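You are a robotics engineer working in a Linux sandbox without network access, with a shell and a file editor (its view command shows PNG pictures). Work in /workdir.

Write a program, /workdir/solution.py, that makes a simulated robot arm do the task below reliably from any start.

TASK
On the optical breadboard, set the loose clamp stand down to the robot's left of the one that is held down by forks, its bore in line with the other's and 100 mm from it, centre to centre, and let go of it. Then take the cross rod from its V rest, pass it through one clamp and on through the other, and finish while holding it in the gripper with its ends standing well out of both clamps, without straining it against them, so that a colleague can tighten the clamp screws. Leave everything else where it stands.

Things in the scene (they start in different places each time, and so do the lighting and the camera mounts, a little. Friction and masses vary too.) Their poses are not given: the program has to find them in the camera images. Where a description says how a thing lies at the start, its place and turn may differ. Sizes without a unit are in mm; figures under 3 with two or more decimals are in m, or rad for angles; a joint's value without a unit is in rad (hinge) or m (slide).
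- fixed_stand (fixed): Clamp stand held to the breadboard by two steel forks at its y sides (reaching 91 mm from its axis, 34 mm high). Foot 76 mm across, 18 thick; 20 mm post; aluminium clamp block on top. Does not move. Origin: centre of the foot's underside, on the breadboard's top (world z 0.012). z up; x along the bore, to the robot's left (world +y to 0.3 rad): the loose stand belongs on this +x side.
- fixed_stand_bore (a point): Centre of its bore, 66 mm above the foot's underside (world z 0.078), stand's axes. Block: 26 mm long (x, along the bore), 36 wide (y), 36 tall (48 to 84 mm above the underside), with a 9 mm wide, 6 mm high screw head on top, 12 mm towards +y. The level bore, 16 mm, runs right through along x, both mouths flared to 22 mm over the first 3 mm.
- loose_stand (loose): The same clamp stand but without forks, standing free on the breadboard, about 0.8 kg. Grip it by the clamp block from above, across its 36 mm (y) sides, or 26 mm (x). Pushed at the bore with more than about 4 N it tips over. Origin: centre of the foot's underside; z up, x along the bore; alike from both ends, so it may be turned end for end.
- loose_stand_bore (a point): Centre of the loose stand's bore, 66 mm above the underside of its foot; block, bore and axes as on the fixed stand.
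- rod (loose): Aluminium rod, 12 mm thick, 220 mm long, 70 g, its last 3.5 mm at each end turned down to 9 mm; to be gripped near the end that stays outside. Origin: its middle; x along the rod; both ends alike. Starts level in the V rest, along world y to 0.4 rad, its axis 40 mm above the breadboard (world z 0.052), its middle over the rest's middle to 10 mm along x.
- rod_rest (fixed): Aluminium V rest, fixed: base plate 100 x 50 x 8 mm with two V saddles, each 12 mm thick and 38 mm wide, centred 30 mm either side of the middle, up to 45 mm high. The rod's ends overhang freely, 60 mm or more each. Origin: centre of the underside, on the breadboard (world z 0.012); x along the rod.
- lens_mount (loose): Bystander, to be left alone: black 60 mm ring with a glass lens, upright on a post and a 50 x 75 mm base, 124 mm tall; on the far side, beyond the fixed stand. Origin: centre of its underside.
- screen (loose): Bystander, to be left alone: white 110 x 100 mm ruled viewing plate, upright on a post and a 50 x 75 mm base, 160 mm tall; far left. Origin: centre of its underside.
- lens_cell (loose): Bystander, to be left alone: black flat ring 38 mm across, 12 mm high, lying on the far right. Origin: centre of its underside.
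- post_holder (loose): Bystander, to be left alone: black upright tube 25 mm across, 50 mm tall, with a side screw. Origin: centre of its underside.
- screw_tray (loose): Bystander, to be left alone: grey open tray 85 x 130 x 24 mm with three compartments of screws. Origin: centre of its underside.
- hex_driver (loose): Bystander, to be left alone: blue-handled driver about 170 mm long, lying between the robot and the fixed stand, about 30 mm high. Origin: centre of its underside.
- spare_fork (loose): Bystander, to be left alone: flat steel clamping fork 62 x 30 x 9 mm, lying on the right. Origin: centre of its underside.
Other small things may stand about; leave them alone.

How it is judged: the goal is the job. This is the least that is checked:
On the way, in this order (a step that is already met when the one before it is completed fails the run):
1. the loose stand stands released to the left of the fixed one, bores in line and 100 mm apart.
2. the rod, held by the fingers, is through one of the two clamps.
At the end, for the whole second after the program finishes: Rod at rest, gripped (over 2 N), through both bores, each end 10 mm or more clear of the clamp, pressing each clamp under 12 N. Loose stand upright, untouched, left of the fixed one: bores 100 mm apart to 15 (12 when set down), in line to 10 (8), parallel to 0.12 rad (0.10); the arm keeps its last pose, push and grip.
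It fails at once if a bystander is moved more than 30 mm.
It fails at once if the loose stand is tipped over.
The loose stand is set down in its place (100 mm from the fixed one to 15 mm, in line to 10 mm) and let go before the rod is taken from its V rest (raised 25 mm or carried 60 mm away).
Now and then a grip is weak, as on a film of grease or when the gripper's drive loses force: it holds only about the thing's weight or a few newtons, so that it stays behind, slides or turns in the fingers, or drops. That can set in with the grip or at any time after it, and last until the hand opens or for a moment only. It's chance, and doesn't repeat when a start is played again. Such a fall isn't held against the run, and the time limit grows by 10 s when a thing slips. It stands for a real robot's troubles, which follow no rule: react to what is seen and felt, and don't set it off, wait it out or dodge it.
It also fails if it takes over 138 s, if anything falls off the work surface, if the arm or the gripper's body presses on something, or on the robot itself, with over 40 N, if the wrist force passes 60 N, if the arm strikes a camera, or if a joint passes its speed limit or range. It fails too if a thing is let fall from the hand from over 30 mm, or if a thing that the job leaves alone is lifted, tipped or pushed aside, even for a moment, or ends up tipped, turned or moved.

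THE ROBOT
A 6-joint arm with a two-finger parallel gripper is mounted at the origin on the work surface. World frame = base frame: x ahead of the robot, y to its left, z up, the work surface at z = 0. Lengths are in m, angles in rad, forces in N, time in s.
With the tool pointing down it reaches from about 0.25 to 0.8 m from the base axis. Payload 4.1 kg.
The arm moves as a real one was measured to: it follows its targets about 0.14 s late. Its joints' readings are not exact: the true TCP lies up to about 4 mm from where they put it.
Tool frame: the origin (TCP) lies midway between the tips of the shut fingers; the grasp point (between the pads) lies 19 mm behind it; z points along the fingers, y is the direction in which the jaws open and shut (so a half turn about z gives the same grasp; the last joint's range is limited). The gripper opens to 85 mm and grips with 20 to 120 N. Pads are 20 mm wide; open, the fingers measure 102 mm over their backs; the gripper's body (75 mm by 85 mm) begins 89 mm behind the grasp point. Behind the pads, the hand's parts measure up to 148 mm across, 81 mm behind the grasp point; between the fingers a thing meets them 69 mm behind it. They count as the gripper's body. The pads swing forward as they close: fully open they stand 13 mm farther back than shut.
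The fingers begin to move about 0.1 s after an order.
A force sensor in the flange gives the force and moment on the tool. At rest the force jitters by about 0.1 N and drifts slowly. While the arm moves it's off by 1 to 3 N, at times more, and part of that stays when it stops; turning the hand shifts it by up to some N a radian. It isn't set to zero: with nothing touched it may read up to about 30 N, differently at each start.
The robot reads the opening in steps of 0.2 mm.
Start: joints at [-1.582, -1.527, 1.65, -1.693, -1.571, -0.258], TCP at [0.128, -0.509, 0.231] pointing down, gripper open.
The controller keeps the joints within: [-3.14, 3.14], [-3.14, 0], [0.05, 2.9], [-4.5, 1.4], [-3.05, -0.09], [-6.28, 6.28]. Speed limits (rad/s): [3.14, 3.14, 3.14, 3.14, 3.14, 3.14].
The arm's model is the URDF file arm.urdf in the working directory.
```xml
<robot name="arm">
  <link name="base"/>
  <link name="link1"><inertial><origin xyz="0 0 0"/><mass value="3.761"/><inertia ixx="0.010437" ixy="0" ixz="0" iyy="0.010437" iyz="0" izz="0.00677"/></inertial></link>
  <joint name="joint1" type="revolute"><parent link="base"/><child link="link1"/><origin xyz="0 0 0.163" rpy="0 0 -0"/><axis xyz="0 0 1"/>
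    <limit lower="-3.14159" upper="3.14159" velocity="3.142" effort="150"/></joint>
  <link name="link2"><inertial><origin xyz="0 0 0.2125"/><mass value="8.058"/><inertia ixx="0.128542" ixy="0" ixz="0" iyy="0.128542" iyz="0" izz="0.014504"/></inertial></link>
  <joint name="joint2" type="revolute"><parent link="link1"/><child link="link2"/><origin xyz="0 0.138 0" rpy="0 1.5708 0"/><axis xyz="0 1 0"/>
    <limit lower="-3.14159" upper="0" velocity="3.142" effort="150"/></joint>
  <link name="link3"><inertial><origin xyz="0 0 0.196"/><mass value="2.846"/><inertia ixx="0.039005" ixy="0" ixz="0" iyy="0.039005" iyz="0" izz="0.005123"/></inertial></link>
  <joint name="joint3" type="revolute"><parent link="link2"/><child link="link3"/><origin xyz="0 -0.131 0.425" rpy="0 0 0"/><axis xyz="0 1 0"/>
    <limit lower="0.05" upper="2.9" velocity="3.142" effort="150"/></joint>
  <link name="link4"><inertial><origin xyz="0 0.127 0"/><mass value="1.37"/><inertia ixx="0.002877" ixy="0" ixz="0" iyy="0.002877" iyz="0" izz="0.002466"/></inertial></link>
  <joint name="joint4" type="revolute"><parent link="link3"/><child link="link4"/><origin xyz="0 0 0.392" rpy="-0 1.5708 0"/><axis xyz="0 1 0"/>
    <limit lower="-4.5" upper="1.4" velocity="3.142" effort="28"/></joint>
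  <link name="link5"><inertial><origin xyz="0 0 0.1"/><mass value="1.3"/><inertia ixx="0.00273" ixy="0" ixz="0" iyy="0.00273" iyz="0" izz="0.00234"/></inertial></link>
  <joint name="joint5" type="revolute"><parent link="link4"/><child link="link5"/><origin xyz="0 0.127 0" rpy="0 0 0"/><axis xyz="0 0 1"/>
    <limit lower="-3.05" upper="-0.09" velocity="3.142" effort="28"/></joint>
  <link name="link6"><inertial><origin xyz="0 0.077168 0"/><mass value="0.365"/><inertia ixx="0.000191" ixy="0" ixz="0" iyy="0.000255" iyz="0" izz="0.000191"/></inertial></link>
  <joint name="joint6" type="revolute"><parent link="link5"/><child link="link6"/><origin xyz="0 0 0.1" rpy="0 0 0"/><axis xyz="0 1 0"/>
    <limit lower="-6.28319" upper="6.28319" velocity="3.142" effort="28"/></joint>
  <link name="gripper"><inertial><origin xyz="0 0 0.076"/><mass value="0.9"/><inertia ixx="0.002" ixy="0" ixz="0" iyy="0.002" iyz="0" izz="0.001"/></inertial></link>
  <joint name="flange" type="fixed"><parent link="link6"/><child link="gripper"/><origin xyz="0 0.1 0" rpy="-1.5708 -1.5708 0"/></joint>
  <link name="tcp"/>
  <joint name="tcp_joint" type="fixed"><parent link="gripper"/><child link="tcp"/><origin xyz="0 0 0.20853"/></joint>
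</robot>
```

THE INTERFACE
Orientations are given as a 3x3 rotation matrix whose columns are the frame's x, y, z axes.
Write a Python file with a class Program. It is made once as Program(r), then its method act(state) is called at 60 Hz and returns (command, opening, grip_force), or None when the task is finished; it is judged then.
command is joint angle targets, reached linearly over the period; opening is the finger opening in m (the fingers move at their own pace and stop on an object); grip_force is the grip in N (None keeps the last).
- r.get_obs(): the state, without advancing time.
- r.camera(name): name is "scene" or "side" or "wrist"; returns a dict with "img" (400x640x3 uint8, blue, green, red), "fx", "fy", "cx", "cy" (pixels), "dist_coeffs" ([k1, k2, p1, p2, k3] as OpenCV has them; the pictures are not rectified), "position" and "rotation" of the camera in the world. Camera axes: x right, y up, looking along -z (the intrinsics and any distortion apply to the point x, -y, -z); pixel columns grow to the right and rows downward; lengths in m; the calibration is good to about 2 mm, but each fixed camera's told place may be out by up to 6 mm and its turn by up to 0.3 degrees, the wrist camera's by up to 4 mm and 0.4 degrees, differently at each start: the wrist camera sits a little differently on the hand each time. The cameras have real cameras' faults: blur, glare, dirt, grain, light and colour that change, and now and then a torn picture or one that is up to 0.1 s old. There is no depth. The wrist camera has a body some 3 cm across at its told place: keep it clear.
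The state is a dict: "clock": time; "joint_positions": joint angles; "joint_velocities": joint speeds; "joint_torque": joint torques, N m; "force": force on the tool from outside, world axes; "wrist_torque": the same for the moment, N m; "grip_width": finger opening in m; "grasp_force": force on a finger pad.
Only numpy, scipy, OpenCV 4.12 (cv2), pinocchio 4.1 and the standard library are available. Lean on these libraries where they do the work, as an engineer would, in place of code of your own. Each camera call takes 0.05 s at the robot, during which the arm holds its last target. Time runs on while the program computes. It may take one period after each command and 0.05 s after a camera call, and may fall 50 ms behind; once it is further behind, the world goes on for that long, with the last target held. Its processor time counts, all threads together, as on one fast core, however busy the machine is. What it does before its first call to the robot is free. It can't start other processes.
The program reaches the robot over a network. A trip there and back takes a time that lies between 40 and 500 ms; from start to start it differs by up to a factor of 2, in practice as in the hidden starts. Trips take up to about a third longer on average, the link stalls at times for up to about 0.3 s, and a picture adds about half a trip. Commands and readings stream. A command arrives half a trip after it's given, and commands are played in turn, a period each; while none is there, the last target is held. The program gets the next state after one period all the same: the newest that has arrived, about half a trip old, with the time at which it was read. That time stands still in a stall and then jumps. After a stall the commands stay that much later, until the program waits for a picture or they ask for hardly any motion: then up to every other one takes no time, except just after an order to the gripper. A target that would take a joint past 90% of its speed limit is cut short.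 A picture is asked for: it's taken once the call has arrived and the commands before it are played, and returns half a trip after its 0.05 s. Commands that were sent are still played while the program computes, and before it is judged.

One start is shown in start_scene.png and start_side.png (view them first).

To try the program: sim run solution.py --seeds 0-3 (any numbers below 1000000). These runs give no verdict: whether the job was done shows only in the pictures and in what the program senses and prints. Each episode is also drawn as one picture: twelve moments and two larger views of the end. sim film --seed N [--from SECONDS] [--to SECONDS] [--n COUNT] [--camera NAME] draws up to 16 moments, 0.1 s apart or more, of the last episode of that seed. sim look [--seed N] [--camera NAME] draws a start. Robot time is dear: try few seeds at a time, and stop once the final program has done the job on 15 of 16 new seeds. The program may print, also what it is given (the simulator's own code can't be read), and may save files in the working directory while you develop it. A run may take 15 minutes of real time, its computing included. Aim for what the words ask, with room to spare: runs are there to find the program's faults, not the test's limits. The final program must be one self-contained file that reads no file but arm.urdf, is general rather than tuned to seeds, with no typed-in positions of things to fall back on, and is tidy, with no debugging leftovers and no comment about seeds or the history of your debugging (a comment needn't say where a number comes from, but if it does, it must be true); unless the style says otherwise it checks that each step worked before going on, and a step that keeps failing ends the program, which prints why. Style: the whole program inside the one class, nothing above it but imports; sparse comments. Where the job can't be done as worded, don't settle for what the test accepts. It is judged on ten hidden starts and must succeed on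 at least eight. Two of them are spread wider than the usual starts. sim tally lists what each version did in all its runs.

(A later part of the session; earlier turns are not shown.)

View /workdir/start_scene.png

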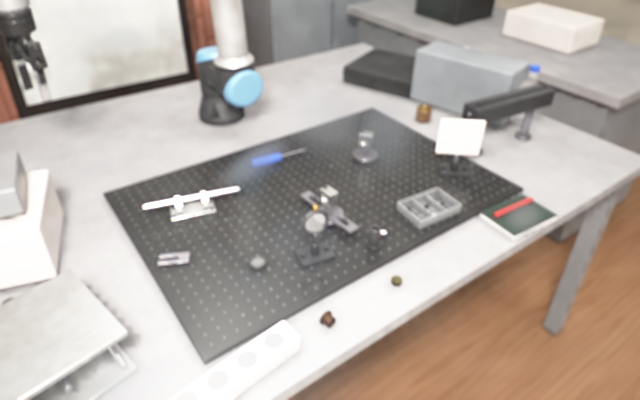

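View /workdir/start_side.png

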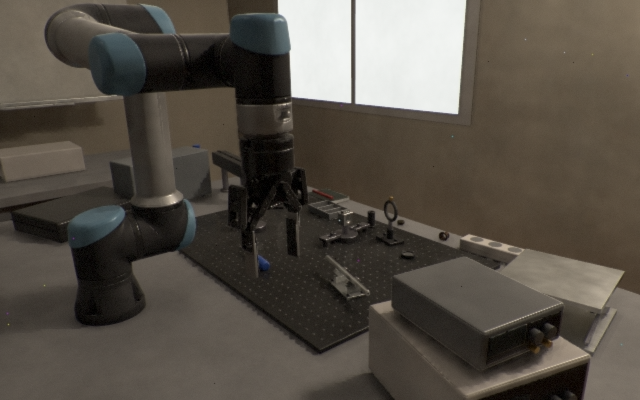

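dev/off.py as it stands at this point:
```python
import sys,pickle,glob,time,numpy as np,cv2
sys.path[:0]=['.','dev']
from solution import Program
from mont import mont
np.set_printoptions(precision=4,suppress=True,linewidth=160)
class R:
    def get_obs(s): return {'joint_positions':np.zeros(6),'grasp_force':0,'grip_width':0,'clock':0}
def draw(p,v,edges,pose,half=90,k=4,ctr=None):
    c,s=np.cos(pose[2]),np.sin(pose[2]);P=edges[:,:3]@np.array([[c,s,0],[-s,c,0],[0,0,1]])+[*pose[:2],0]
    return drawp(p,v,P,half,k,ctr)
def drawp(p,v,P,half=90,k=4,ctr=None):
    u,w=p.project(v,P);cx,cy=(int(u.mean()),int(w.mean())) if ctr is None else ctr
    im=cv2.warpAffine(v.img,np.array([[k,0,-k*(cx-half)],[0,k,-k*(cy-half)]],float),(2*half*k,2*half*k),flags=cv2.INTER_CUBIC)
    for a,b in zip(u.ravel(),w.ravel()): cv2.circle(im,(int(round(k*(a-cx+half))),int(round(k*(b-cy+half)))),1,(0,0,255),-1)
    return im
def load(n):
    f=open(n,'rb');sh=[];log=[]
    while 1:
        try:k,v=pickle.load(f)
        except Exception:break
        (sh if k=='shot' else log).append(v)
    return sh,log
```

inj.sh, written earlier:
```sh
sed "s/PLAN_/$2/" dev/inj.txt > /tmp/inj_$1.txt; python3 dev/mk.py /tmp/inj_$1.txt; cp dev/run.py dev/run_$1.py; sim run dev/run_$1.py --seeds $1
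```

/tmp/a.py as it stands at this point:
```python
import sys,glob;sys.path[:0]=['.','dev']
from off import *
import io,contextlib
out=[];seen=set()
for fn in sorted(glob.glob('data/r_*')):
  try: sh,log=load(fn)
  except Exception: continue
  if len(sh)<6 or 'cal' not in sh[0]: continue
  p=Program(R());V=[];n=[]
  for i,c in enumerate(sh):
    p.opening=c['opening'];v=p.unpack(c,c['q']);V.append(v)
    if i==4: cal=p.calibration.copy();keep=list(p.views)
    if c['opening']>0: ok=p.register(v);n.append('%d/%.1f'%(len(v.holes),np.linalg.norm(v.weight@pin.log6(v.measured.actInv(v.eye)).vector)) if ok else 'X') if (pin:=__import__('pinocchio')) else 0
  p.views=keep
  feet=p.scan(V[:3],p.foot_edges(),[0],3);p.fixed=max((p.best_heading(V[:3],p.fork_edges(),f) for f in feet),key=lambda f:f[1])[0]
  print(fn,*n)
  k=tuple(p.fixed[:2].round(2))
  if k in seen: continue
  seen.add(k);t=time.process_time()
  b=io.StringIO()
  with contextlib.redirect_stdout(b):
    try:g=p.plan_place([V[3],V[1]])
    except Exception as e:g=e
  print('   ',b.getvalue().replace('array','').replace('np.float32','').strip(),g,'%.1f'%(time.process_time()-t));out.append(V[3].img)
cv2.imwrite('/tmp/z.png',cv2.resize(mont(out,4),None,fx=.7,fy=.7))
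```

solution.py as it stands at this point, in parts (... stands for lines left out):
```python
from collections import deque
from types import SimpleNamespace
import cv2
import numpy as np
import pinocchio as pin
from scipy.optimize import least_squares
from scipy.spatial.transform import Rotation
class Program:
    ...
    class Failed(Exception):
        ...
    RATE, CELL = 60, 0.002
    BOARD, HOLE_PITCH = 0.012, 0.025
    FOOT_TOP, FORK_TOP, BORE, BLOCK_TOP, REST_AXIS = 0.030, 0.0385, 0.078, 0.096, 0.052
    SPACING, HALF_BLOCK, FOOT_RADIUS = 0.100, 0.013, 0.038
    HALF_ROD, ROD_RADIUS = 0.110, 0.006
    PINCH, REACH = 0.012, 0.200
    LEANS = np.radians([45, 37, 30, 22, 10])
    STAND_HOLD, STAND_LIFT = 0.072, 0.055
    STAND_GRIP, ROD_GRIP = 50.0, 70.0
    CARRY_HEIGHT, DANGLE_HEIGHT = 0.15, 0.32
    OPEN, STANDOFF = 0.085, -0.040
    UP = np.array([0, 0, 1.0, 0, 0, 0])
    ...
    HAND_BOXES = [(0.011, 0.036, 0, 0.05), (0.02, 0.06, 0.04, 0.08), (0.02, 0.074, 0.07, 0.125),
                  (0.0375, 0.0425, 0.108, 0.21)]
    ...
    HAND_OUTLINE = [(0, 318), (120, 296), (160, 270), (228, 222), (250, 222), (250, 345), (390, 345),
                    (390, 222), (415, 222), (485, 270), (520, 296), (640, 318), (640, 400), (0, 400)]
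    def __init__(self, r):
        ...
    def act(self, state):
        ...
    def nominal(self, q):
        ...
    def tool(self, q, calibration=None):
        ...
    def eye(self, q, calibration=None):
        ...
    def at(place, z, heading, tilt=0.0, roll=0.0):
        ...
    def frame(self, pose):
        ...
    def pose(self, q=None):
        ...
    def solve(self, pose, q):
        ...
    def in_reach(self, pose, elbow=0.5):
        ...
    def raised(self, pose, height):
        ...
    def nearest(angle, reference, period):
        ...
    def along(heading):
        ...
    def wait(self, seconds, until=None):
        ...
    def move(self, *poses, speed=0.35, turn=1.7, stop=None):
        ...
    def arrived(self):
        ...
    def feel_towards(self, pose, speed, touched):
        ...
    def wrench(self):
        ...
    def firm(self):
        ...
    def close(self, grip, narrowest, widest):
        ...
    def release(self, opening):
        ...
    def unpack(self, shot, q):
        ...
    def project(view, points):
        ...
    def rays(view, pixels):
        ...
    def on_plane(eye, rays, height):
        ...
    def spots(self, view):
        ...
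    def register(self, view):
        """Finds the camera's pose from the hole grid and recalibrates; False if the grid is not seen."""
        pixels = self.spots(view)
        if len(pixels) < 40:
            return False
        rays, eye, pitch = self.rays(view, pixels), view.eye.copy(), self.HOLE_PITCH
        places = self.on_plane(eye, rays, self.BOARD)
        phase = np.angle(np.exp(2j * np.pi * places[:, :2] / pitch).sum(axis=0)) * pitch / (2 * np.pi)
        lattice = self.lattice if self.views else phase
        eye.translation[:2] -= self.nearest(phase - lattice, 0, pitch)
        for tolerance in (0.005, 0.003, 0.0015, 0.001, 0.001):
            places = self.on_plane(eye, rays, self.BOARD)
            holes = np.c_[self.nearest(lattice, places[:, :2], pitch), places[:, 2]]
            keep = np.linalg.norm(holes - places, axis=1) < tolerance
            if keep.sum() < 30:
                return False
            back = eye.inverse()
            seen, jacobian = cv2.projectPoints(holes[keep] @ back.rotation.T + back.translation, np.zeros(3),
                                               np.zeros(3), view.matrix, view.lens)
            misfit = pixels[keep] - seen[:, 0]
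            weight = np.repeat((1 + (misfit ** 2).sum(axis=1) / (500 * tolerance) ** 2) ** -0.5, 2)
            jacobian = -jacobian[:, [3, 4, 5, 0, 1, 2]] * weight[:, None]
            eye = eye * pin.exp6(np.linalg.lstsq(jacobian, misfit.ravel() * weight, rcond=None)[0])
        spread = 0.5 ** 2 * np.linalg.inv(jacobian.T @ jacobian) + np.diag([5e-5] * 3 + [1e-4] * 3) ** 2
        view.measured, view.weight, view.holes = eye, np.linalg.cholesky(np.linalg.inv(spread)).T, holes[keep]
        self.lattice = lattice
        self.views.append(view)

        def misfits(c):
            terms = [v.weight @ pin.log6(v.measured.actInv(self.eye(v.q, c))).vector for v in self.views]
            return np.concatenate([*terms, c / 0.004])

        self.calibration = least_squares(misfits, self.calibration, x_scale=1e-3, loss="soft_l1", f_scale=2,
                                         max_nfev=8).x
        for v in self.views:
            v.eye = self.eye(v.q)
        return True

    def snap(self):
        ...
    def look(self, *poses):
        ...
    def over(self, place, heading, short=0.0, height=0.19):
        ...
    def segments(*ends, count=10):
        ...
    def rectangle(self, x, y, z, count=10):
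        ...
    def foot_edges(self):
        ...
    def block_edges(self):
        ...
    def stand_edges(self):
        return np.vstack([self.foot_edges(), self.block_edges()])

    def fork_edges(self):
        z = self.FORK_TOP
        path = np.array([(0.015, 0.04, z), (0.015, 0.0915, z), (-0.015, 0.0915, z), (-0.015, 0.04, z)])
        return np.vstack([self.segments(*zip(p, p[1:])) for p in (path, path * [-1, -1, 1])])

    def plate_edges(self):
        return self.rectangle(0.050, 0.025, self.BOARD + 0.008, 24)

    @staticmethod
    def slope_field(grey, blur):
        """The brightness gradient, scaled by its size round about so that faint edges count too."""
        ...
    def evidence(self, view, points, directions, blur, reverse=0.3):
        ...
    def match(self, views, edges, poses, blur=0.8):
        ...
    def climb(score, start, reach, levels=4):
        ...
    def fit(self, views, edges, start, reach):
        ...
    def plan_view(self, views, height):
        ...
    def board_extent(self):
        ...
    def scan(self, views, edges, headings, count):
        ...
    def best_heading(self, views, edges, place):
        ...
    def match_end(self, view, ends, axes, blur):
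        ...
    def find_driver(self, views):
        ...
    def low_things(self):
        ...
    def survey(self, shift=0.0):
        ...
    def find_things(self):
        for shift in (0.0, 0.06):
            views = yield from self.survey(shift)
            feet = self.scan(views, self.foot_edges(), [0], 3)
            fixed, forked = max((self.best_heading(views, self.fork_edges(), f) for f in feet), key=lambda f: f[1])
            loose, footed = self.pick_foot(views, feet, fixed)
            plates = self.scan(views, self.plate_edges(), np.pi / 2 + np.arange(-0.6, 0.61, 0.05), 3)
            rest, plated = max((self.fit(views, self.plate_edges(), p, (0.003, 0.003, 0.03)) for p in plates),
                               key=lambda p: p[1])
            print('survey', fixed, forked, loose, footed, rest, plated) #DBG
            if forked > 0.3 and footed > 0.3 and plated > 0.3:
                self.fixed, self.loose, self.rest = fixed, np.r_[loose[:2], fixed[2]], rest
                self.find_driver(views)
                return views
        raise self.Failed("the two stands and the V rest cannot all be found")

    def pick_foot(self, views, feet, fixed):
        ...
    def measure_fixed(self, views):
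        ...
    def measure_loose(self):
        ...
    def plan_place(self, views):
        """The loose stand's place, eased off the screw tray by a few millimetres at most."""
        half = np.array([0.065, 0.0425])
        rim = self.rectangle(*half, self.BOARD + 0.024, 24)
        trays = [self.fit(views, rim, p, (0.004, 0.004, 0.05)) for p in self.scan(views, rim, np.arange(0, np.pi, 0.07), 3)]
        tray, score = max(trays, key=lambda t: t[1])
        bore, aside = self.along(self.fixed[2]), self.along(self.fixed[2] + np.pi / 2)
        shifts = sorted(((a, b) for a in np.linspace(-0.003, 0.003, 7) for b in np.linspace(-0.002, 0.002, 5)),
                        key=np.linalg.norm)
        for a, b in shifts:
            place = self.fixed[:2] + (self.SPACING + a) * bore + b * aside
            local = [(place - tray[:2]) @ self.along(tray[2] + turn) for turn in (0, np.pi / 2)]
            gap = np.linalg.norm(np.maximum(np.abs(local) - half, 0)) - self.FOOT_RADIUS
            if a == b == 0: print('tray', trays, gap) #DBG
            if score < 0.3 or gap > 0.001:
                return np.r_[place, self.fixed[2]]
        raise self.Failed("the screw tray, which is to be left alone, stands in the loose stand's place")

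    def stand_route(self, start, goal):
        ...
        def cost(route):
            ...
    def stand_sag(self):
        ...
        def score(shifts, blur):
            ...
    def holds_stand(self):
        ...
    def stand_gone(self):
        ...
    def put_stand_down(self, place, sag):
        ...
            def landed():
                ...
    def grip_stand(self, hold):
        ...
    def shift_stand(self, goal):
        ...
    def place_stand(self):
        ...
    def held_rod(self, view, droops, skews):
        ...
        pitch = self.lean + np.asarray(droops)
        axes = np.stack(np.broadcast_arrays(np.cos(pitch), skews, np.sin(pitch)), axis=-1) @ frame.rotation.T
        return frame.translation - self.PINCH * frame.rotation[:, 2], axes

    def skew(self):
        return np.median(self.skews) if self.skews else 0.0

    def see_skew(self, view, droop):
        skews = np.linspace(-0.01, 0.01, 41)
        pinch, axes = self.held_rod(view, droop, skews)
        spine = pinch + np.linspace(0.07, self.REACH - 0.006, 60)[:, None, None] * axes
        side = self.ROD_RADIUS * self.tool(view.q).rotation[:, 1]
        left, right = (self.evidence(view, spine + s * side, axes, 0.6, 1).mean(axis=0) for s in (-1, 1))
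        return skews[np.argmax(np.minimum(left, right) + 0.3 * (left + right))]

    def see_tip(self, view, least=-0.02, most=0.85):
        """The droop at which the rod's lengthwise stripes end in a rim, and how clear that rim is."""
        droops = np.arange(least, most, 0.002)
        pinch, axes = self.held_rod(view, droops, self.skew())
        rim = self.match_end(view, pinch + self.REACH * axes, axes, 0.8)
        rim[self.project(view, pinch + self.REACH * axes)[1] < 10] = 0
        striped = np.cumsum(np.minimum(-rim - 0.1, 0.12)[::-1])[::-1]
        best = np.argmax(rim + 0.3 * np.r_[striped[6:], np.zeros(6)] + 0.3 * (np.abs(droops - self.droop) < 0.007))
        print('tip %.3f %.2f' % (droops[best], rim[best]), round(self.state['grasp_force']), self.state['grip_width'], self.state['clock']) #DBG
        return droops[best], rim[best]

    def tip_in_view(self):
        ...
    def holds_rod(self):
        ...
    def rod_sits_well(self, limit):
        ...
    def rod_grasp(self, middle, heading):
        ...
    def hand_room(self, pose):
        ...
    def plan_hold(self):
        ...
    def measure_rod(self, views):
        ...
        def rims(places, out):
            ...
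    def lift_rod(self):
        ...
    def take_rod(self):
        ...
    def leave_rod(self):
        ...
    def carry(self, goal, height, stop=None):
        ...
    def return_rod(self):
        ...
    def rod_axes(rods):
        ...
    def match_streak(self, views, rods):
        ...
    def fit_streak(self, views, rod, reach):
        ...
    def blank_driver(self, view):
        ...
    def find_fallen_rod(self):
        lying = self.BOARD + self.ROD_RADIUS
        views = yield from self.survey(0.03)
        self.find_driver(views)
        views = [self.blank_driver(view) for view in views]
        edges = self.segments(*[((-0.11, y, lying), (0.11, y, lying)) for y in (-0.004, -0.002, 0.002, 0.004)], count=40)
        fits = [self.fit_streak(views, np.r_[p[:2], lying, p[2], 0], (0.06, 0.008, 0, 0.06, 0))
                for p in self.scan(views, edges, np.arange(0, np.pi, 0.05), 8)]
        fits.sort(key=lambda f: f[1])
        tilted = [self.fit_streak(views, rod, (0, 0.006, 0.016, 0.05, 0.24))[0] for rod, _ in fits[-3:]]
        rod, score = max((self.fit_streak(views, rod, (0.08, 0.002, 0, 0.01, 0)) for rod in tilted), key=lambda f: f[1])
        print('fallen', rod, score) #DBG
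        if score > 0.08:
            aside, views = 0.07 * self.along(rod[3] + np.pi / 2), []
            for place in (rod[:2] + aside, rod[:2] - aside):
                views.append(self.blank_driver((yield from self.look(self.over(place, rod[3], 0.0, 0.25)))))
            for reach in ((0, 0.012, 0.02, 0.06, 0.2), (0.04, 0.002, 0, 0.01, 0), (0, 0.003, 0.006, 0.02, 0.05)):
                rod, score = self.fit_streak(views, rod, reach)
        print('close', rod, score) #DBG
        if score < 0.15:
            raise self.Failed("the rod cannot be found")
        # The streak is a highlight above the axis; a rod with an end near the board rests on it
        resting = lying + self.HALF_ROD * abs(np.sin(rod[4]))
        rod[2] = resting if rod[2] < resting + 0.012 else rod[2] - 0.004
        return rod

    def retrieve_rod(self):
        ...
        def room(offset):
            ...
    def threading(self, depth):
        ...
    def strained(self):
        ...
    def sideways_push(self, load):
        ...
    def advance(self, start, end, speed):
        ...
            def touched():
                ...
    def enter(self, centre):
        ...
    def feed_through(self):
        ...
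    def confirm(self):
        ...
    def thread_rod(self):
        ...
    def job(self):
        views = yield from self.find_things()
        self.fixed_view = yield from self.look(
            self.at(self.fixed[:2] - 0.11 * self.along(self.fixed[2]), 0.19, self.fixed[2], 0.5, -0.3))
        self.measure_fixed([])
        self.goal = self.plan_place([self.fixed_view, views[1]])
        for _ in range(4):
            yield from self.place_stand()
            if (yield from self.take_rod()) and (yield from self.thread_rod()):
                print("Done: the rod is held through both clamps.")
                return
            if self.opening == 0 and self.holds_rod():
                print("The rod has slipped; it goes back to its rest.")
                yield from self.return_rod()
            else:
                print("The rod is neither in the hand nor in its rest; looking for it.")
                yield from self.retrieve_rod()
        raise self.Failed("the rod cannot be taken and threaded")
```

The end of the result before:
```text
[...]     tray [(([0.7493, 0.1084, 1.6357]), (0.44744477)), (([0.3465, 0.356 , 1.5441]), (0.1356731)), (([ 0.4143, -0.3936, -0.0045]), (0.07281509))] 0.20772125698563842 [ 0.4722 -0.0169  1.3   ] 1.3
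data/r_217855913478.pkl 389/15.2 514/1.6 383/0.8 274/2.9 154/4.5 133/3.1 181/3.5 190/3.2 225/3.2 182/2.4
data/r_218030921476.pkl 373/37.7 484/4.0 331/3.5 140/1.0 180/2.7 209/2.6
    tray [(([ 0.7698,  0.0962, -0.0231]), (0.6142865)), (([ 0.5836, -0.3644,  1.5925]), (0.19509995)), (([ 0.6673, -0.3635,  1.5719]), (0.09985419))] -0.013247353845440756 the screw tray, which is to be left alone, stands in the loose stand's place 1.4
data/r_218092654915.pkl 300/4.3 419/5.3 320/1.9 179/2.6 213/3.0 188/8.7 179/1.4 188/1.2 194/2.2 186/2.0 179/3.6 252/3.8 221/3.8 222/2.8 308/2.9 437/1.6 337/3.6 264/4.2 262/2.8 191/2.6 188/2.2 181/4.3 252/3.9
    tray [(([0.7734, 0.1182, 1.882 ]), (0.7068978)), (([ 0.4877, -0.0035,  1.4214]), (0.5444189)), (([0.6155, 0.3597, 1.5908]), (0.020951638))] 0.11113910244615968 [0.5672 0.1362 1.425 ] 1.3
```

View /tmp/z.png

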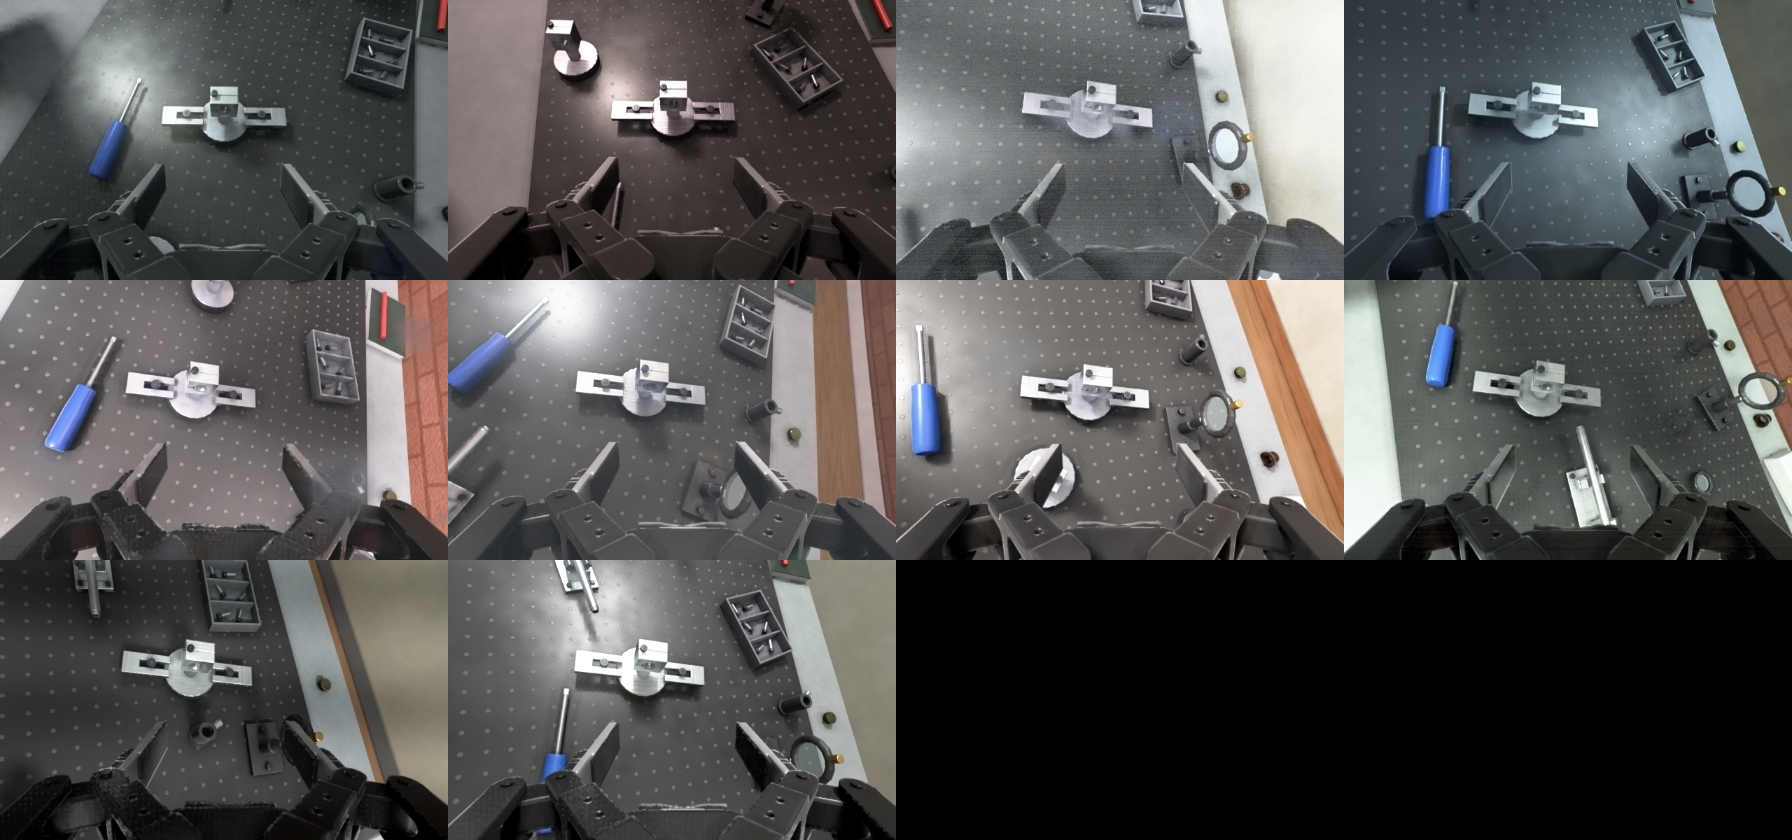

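```bash
cd /workdir; python3 - <<'E'
s=open('solution.py').read()
def rep(a,b):
    global s
    assert a in s,a
    s=s.replace(a,b)
rep("max_nfev=8","max_nfev=25")
rep('''        rim = self.rectangle(*half, self.BOARD + 0.024, 24)
        trays = [self.fit(views, rim, p, (0.004, 0.004, 0.05)) for p in self.scan(views, rim, np.arange(0, np.pi, 0.07), 3)]
''','''        rim = self.tray_edges()
        trays = [self.fit(views, rim, p, (0.004, 0.004, 0.05)) for p in self.scan(views, rim, np.arange(0, np.pi, 0.06), 3)]
''')
rep('''    def plate_edges(self):''','''    def tray_edges(self):
        top = self.BOARD + 0.024
        # The compartments are darker than their walls, so their edges run the other way
        wells = [self.rectangle(0.0197, 0.040, top, 8) * [1, 1, 1, -1, -1, -1] + [x, 0, 0, 0, 0, 0]
                 for x in (-0.0425, 0, 0.0425)]
        return np.vstack([self.rectangle(0.065, 0.0425, top, 24), *wells])

    def plate_edges(self):''')
rep("self.plan_place([self.fixed_view, views[1]])","self.plan_place([self.fixed_view])")
rep("        views = yield from self.find_things()\n","        yield from self.find_things()\n")
rep("                self.find_driver(views)\n                return views\n","                self.find_driver(views)\n                return\n")
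open('solution.py','w').write(s)
E
sed -i 's/\[V\[3\],V\[1\]\]/[V[3]]/; s/  print(fn,\*n)//' /tmp/a.py; python3 /tmp/a.py
```

```text
    tray [(([0.7815, 0.1899, 1.4813]), (0.93432)), (([0.4979, 0.0384, 0.3489]), (0.16189672)), (([ 0.6004, -0.0178,  0.203 ]), (0.12521058))] 0.17023329723522446 [0.5289 0.0897 1.85  ] 1.6
    tray [(([0.694 , 0.2134, 1.9711]), (0.98092)), (([0.4377, 0.1778, 3.0077]), (0.18157649)), (([0.7272, 0.1353, 1.9754]), (0.3784833))] 0.10236576782605503 [0.4898 0.2439 1.45  ] 1.7
    tray [(([ 0.6191, -0.1022,  3.084 ]), (0.18737619)), (([ 0.7071, -0.0556, -0.0732]), (0.17692195)), (([ 0.6967, -0.1609,  1.4964]), (0.13510586))] 0.014537785195931366 [ 0.6552 -0.0091  1.5   ] 1.5
    tray [(([0.7805, 0.1355, 1.8626]), (0.9844499)), (([0.7039, 0.1044, 1.8696]), (0.20497365)), (([0.7585, 0.2161, 1.8435]), (0.38872722))] 0.1749199229088622 [0.5163 0.1273 1.4   ] 1.5
    tray [(([0.7583, 0.1541, 1.7614]), (0.9286043)), (([0.7872, 0.2818, 1.5588]), (0.23947941)), (([0.7874, 0.0672, 1.5784]), (0.21772204))] 0.1752010197938354 [0.5042 0.1216 1.75  ] 1.5
    tray [(([0.7922, 0.1265, 1.4264]), (0.86284655)), (([ 0.6806, -0.047 ,  0.1697]), (0.14784104)), (([ 0.5996, -0.0644,  0.2591]), (0.15299672))] 0.09874901847170914 [0.6073 0.0385 1.75  ] 1.5
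    tray [(([ 0.5536, -0.0623,  2.8827]), (0.21363719)), (([ 0.6383, -0.0817,  2.9478]), (0.15775715)), (([0.7704, 0.1418, 1.3443]), (0.27888352))] 0.08957940192420485 [0.6043 0.0235 1.35  ] 1.5
    tray [(([ 0.7756, -0.2663,  1.5741]), (0.24864447)), (([0.754 , 0.0022, 0.0643]), (0.19569759)), (([ 0.7757, -0.1644,  1.5652]), (0.19450407))] 0.28138585976911235 [ 0.4722 -0.0169  1.3   ] 1.5
    tray [(([0.7483, 0.1172, 1.5491]), (0.7861278)), (([0.7441, 0.0481, 1.4777]), (0.20942093)), (([ 0.7956, -0.0358,  1.5814]), (0.27380928))] -0.012723541895901677 the screw tray, which is to be left alone, stands in the loose stand's place 1.5
    tray [(([0.7735, 0.1178, 1.8839]), (1.051489)), (([0.7474, 0.1978, 1.887 ]), (0.41348955)), (([ 0.5058, -0.0364,  2.9785]), (0.24986167))] 0.11099534712398831 [0.5672 0.1362 1.425 ] 1.6
```

```bash
cd /workdir; sed -i 's/if score < 0.3 or gap > 0.001/if score < 0.6 or gap > 0.001/' solution.py
(bash dev/inj.sh 14 "[('carry',0.8,99,0.01185)]"; bash dev/inj.sh 15 "[('feed',6.0,99,0.01185)]"; bash dev/inj.sh 11 "[]") 2>&1 | grep -v "^    \(survey\|fixed\|route\|tray\)"
```

```text
seed 14: ran (102.52 s, 1.58 s of it while the program computed)
  peaks (forces smoothed over 0.04 s; joint_speed as a share of its limit): {'wrist_N': 22.0, 'joint_speed': 0.66}
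  printed:
    data/r_218770929558.pkl
    loose [0.3828 0.1891 0.3546] 1.3169947 14.8583
    error [-0.1411  0.1088 -1.4305]
    sag 0.0037142857142857142 0.7806793 50.52302420139313
    sag 0.00375 0.7159282 50.53000822663307
    loose [0.5234 0.08   1.7803] 1.272087 31.6583
    error [-0.0004 -0.0004 -0.0049]
    rod [ 0.508  -0.3556  1.2201] [ 0.5096 -0.3513  0.052 ] 0.6078479 1.5540552 -0.21566525
    tip 0.206 -0.05 72 0.00644 42.5417
    The rod slipped in its rest; taking it again.
    rod [ 0.508  -0.3556  1.2201] [ 0.5097 -0.3511  0.052 ] 0.42177477 2.3734913 0.32274297
    tip 0.006 1.23 72 0.00644 50.8333
    INJECT carry [0.8, 99, 0.01185] 50.8333
    tip 0.790 0.28 1 0.011914000000000001 54.6
    The rod has slipped; it goes back to its rest.
    loose [0.5235 0.0799 1.7879] 1.2616645 66.925
    error [-0.0003 -0.0004  0.0027]
    rod [ 0.5081 -0.3556  1.2181] [ 0.51   -0.3502  0.052 ] 0.66066736 1.4157665 -0.2080099
    tip 0.004 1.25 72 0.00644 77.7083
    tip 0.002 0.93 72 0.00644 81.5333
    tip 0.004 0.84 72 0.00644 83.4417
    tip 0.070 0.10 72 0.00644 89.4083
    tip 0.004 1.02 72 0.00644 93.2333
    tip -0.000 0.75 72 0.00644 100.8083
    final [-0.0001 -0.0009  0.    ] 0.84638363 [ 0.818  -0.1752 -0.0882 -0.0115  0.0052  0.0266] [-0.0015 -0.002  -0.003 ] [0. 0. 0.] -0.35 0.7853981633974483
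    Done: the rod is held through both clamps.
seed 14 drawn, picture: /workdir/pics/film_23_14.png
1 run
seed 15: ran (12.31 s, 1.27 s of it while the program computed)
  peaks (forces smoothed over 0.04 s; joint_speed as a share of its limit): {'wrist_N': 1.61, 'joint_speed': 0.59}
  printed:
    data/r_218996139136.pkl
    Stopped: the screw tray, which is to be left alone, stands in the loose stand's place
seed 15 drawn, picture: /workdir/pics/film_24_15.png
1 run
seed 11: ran (80.37 s, 1.28 s of it while the program computed)
  peaks (forces smoothed over 0.04 s; joint_speed as a share of its limit): {'wrist_N': 22.65, 'joint_speed': 0.69}
  printed:
    data/r_219029522889.pkl
    loose [0.3355 0.3312 0.6324] 1.3556105 15.2333
    error [-0.1382  0.3496 -0.658 ]
    sag 0.004857142857142858 0.657065 51.05407979339361
    sag 0.003 0.62697387 51.112310998141766
    loose [ 0.4726 -0.0181  1.2982] 1.290603 32.6333
    error [-0.001   0.0004  0.0078]
    rod [ 0.4837 -0.2854  1.5819] [ 0.4837 -0.2899  0.052 ] 0.6673075 1.9125488 -0.090930365
    tip 0.166 0.00 70 0.0059570000000000005 44.125
    The rod slipped in its rest; taking it again.
    rod [ 0.4837 -0.2854  1.5819] [ 0.4837 -0.2891  0.052 ] 0.5939101 1.8181846 -0.026023822
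    tip 0.166 0.00 71 0.006118 52.8833
    tip 0.166 0.00 71 0.006118 58.9333
    tip 0.166 0.00 71 0.006118 60.9
    tip 0.166 0.00 71 0.006118 66.95
    tip 0.031 0.00 71 0.006118 70.925
    tip 0.009 0.00 71 0.006118 78.5833
    final [-0.0004 -0.0002  0.    ] 1.0176581 [-0.6121 -0.427  -0.7234 -0.0127 -0.0016  0.0005] [-0.004  -0.0055 -0.006 ] [0. 0. 0.] -0.35 0.5235987755982988
    Done: the rod is held through both clamps.
seed 11 drawn, picture: /workdir/pics/film_25_11.png
1 run
```

```bash
cd /workdir; cat > /tmp/a.py <<'E'
import sys,glob;sys.path[:0]=['.','dev']
from off import *
sh,log=load('data/r_218996139136.pkl');p=Program(R());V=[]
for c in sh:
    p.opening=c['opening'];v=p.unpack(c,c['q']);V.append(v);p.register(v)
feet=p.scan(V[:3],p.foot_edges(),[0],3);p.fixed=max((p.best_heading(V[:3],p.fork_edges(),f) for f in feet),key=lambda f:f[1])[0];p.fixed_view=V[3];p.measure_fixed([])
try:p.plan_place([V[3]])
except Exception as e:print(e)
g=p.fixed+np.r_[.1*p.along(p.fixed[2]),0];E=p.foot_edges();E[:,2]=.036
sh2,_=load('data/r_218770929558.pkl');c=[c for c in sh2 if 41<c['clock']<43][-1]
cv2.imwrite('/tmp/z.png',mont([draw(p,V[3],E,g,100,4),draw(p,V[1],E,g,100,4),cv2.resize(c['img'][:300,170:470],(800,800))],3))
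E
python3 /tmp/a.py
```

View /tmp/z.png

View /workdir/pics/film_23_14.png

```text
fixed [0.6663 0.1359 1.2958] 1.3024796
tray [(array([0.7615, 0.2455, 1.9474]), np.float32(1.0837349)), (array([0.7307, 0.3232, 1.9463]), np.float32(0.39838186)), (array([0.793 , 0.1665, 1.9506]), np.float32(0.44344553))] -0.012310409133708997
the screw tray, which is to be left alone, stands in the loose stand's place
```

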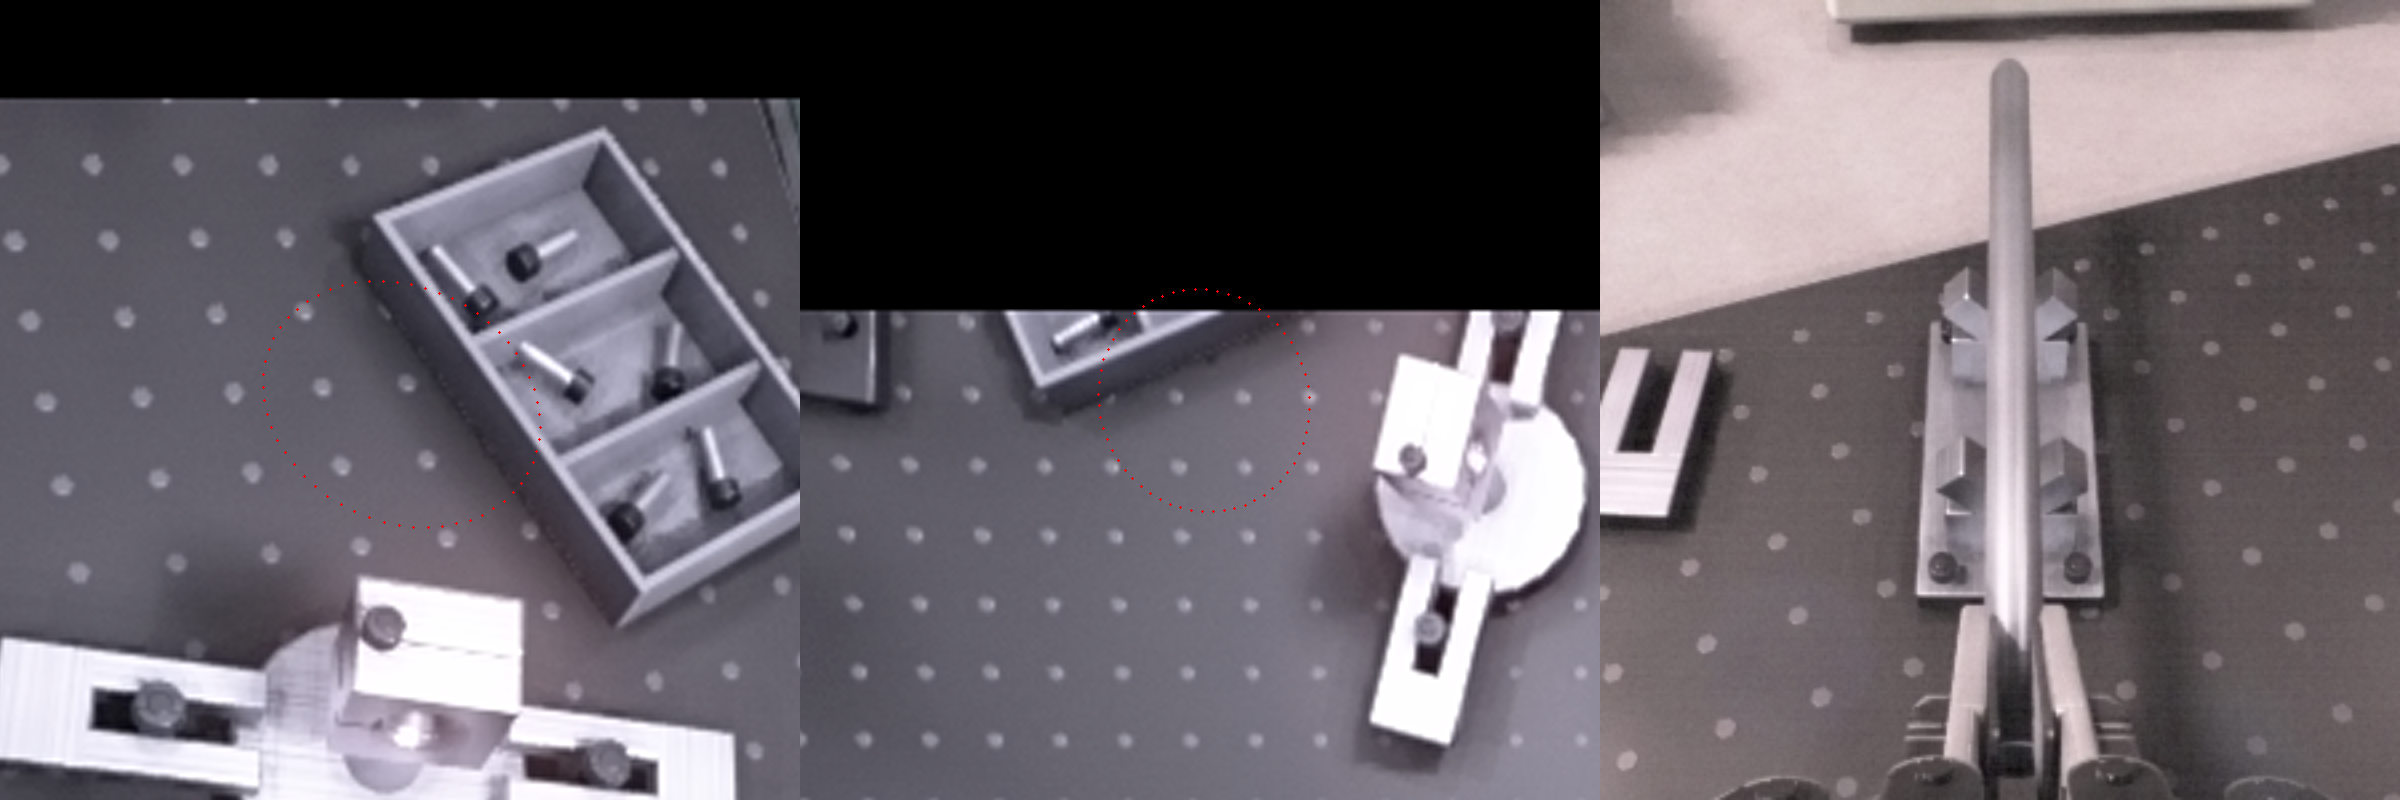

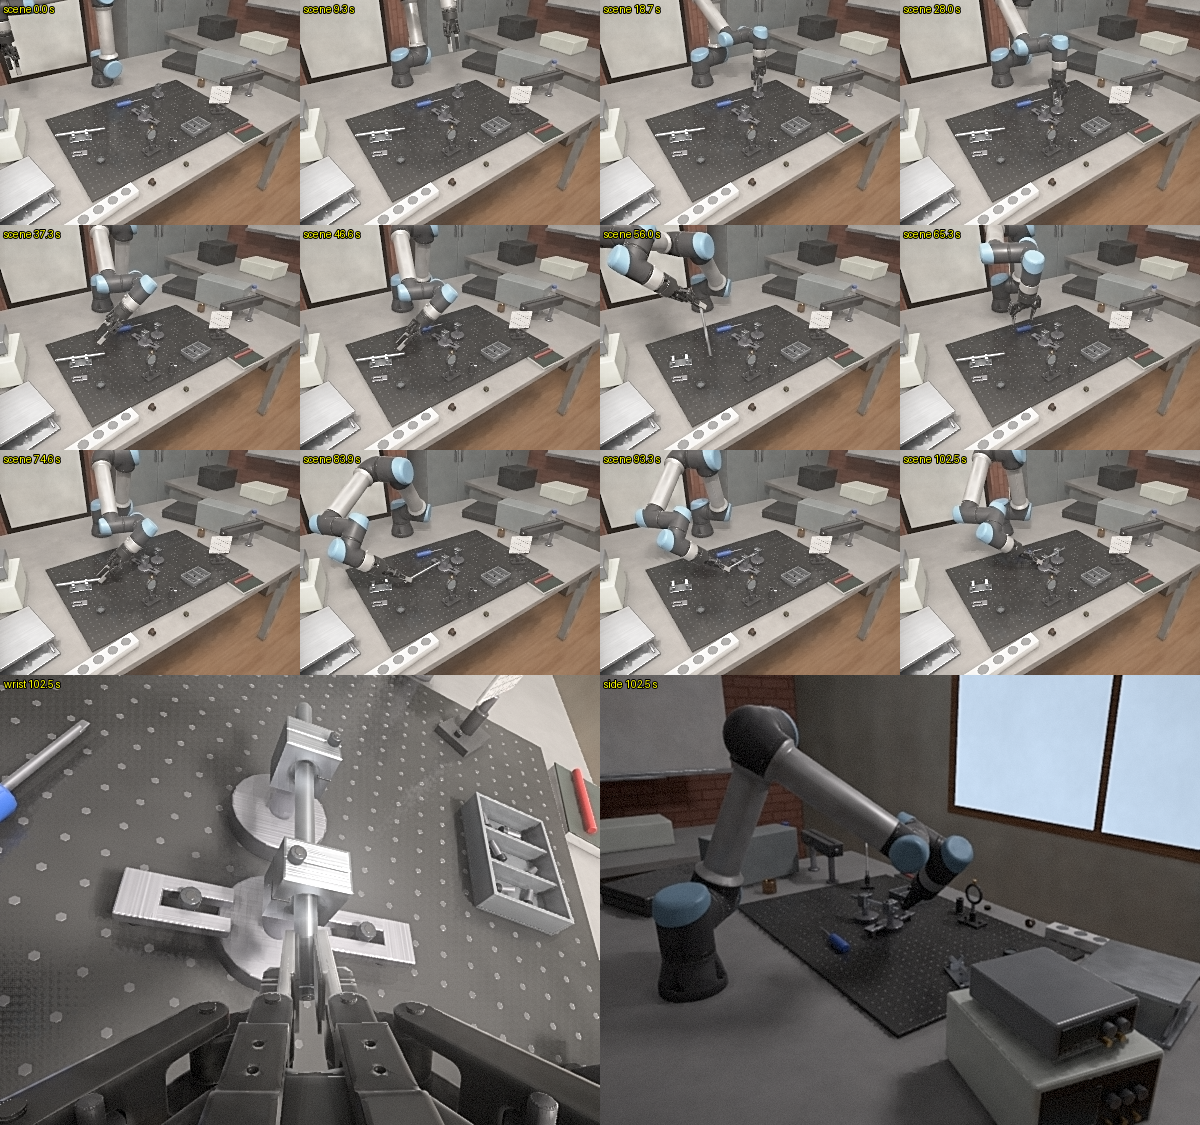

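```bash
cd /workdir; python3 - <<'E'
s=open('solution.py').read()
def rep(a,b):
    global s
    assert a in s,a
    s=s.replace(a,b)
def between(a,b,new):
    global s
    i=s.index(a);j=s.index(b,i) if b else len(s)
    s=s[:i]+new+s[j:]
between("    def see_skew","        print('tip",'''    def match_sides(self, view, spine, axes):
        """Edge evidence for the held rod's left and right sides beside points on its axis."""
        side = self.ROD_RADIUS * self.tool(view.q).rotation[:, 1]
        return np.array([self.evidence(view, spine + s * side, axes, 0.6, 1).mean(axis=0) for s in (-1, 1)])

    def see_skew(self, view, droop):
        skews = np.linspace(-0.01, 0.01, 41)
        pinch, axes = self.held_rod(view, droop, skews)
        sides = self.match_sides(view, pinch + np.linspace(0.07, self.REACH - 0.006, 60)[:, None, None] * axes, axes)
        return skews[np.argmax(sides.min(axis=0) + 0.3 * sides.sum(axis=0))]

    def see_tip(self, view, least=-0.02, most=0.85):
        """The droop at which the rod's lengthwise stripes end in a rim, and how clear that rim is."""
        droops = np.arange(least, most, 0.002)
        pinch, axes = self.held_rod(view, droops, self.skew())
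        tips = pinch + self.REACH * axes
        rim = self.match_end(view, tips, axes, 0.8)
        rim[self.project(view, tips)[1] < 10] = 0
        sides = self.match_sides(view, tips[None], axes).min(axis=0)
        shaft = np.minimum(0.3 * np.clip(sides, 0, 1) - rim - 0.08, 0.12)
        behind = np.r_[np.cumsum(shaft[::-1])[::-1][6:], np.zeros(6)]
        best = np.argmax(rim + 0.3 * behind + 0.3 * (np.abs(droops - self.droop) < 0.007))
''')
rep('''                return np.r_[place, self.fixed[2]]
''','''                if a or b:
                    print(f"The stand goes {1000 * np.hypot(a, b):.0f} mm off its place to miss the screw tray.")
                return np.r_[place, self.fixed[2]]
''')
open('solution.py','w').write(s)
E
cat > /tmp/a.py <<'E'
import numpy as np,sys,cv2,time,glob,io,contextlib
sys.path[:0]=['.','dev']
from off import *
for fn in sorted(glob.glob('data/r_*')):
  try: sh,log=load(fn)
  except Exception: continue
  if len(sh)<12: continue
  p=Program(R());out=[];p.droop=.003;p.skews=[-.003]
  for c in sh:
    p.calibration=c['cal'];p.opening=c['opening'];v=p.unpack(c,c['q'])
    if c['opening']==0 and p.pose(c['q'])[4]>.5:
      p.lean=np.radians(45 if p.pose(c['q'])[4]>.7 else 30)
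      with contextlib.redirect_stdout(io.StringIO()): out.append('%.3f/%.1f'%p.see_tip(v))
  print(fn[7:],*out)
E
python3 /tmp/a.py; bash dev/inj.sh 16 "[('feed',6.0,99,0.01185)]" | grep -v "^    \(survey\|fixed\|route\|tray\)"
```

```text
215747011490.pkl -0.002/0.9 0.084/0.8 0.080/0.6 0.080/1.1 0.084/0.9
215861462979.pkl -0.002/0.9 0.002/1.2 0.002/0.9 0.002/1.1 0.004/0.5 0.098/0.6 0.380/0.6 0.548/0.6 0.798/0.5
216392277138.pkl 0.002/0.4 0.002/1.2 0.002/1.1 0.052/0.4 0.374/0.1 0.824/0.5
216535042526.pkl 0.004/1.4 0.006/0.4 0.006/1.2 0.036/0.9 0.356/0.2 0.276/0.5
216535042547.pkl 0.026/1.1 -0.000/1.1 0.002/0.9 -0.000/1.4 0.044/0.7 0.298/1.0 0.848/0.5
216535149388.pkl 0.004/0.2 0.044/0.6 -0.008/0.6 0.004/0.4 -0.000/0.6 0.006/1.4 0.062/0.3 0.388/0.2 0.820/0.3
216948631660.pkl 0.002/1.0 0.832/0.1 0.002/1.0 0.002/1.5 0.004/1.4 0.046/0.8 0.358/0.5 0.822/0.4
217176690811.pkl -0.002/0.3 0.004/1.0 -0.014/1.5 -0.000/0.7 -0.000/1.1 0.002/1.1 0.004/0.8 0.324/0.2 0.822/0.6
217439135919.pkl 0.122/0.0 0.846/0.2
217855913478.pkl 0.122/0.0 0.134/0.0 0.166/0.0 0.122/0.0 0.514/0.3 0.418/0.0
218092654915.pkl -0.016/0.6 0.002/1.2 0.002/1.3 0.252/0.6 0.130/0.4 0.008/0.6 0.002/0.8 0.002/1.2 0.054/0.4 0.328/0.2 0.824/0.6
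218770929558.pkl 0.004/1.3 0.004/1.3 0.790/0.3 0.004/1.2 -0.000/0.8 0.002/0.8 0.006/1.2 0.302/1.0 0.238/1.1
219029522889.pkl 0.122/0.0 0.122/0.0 0.122/0.0 0.166/0.0 0.148/0.0 0.488/0.2 0.400/0.2
seed 16: ran (68.03 s, 1.42 s of it while the program computed)
  peaks (forces smoothed over 0.04 s; joint_speed as a share of its limit): {'wrist_N': 20.97, 'joint_speed': 0.71}
  printed:
    data/r_219263553327.pkl
    loose [ 0.4829 -0.2346  1.2054] 1.2625799 13.9
    error [-0.0219 -0.2574 -0.2754]
    sag 0.004857142857142858 1.0262017 51.19318189099431
    sag 0.0054285714285714284 0.90016395 51.230444088578224
    loose [0.5041 0.023  1.4802] 1.3186978 31.475
    error [-0.0006  0.0002 -0.0006]
    rod [0.4019 0.2992 1.7267] [0.4013 0.3029 0.052 ] 0.5873356 1.9100853 -0.08448301
    tip 0.004 0.94 72 0.00644 41.8333
    tip 0.002 1.59 72 0.00644 45.4667
    tip 0.004 0.22 72 0.00644 47.3
    INJECT feed [6.0, 99, 0.01185] 48.4333
    tip 0.060 0.47 72 0.00644 53.0833
    tip 0.008 0.41 1 0.011914000000000001 56.95
    The rod has sunk onto the first bore; lowering its end to raise the tip.
    The grip has gone slack; taking the threaded rod again.
    tip 0.019 1.49 72 0.00644 66.35
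    final [-0.0004 -0.0005  0.    ] 0.80093074 [-0.6088  0.3487 -0.4276 -0.0062  0.0366  0.0036] [-0.0035 -0.0025 -0.0025] [ 0.0005 -0.     -0.0013] -0.35 0.7853981633974483
    Done: the rod is held through both clamps.
seed 16 drawn, picture: /workdir/pics/film_26_16.png
1 run
```

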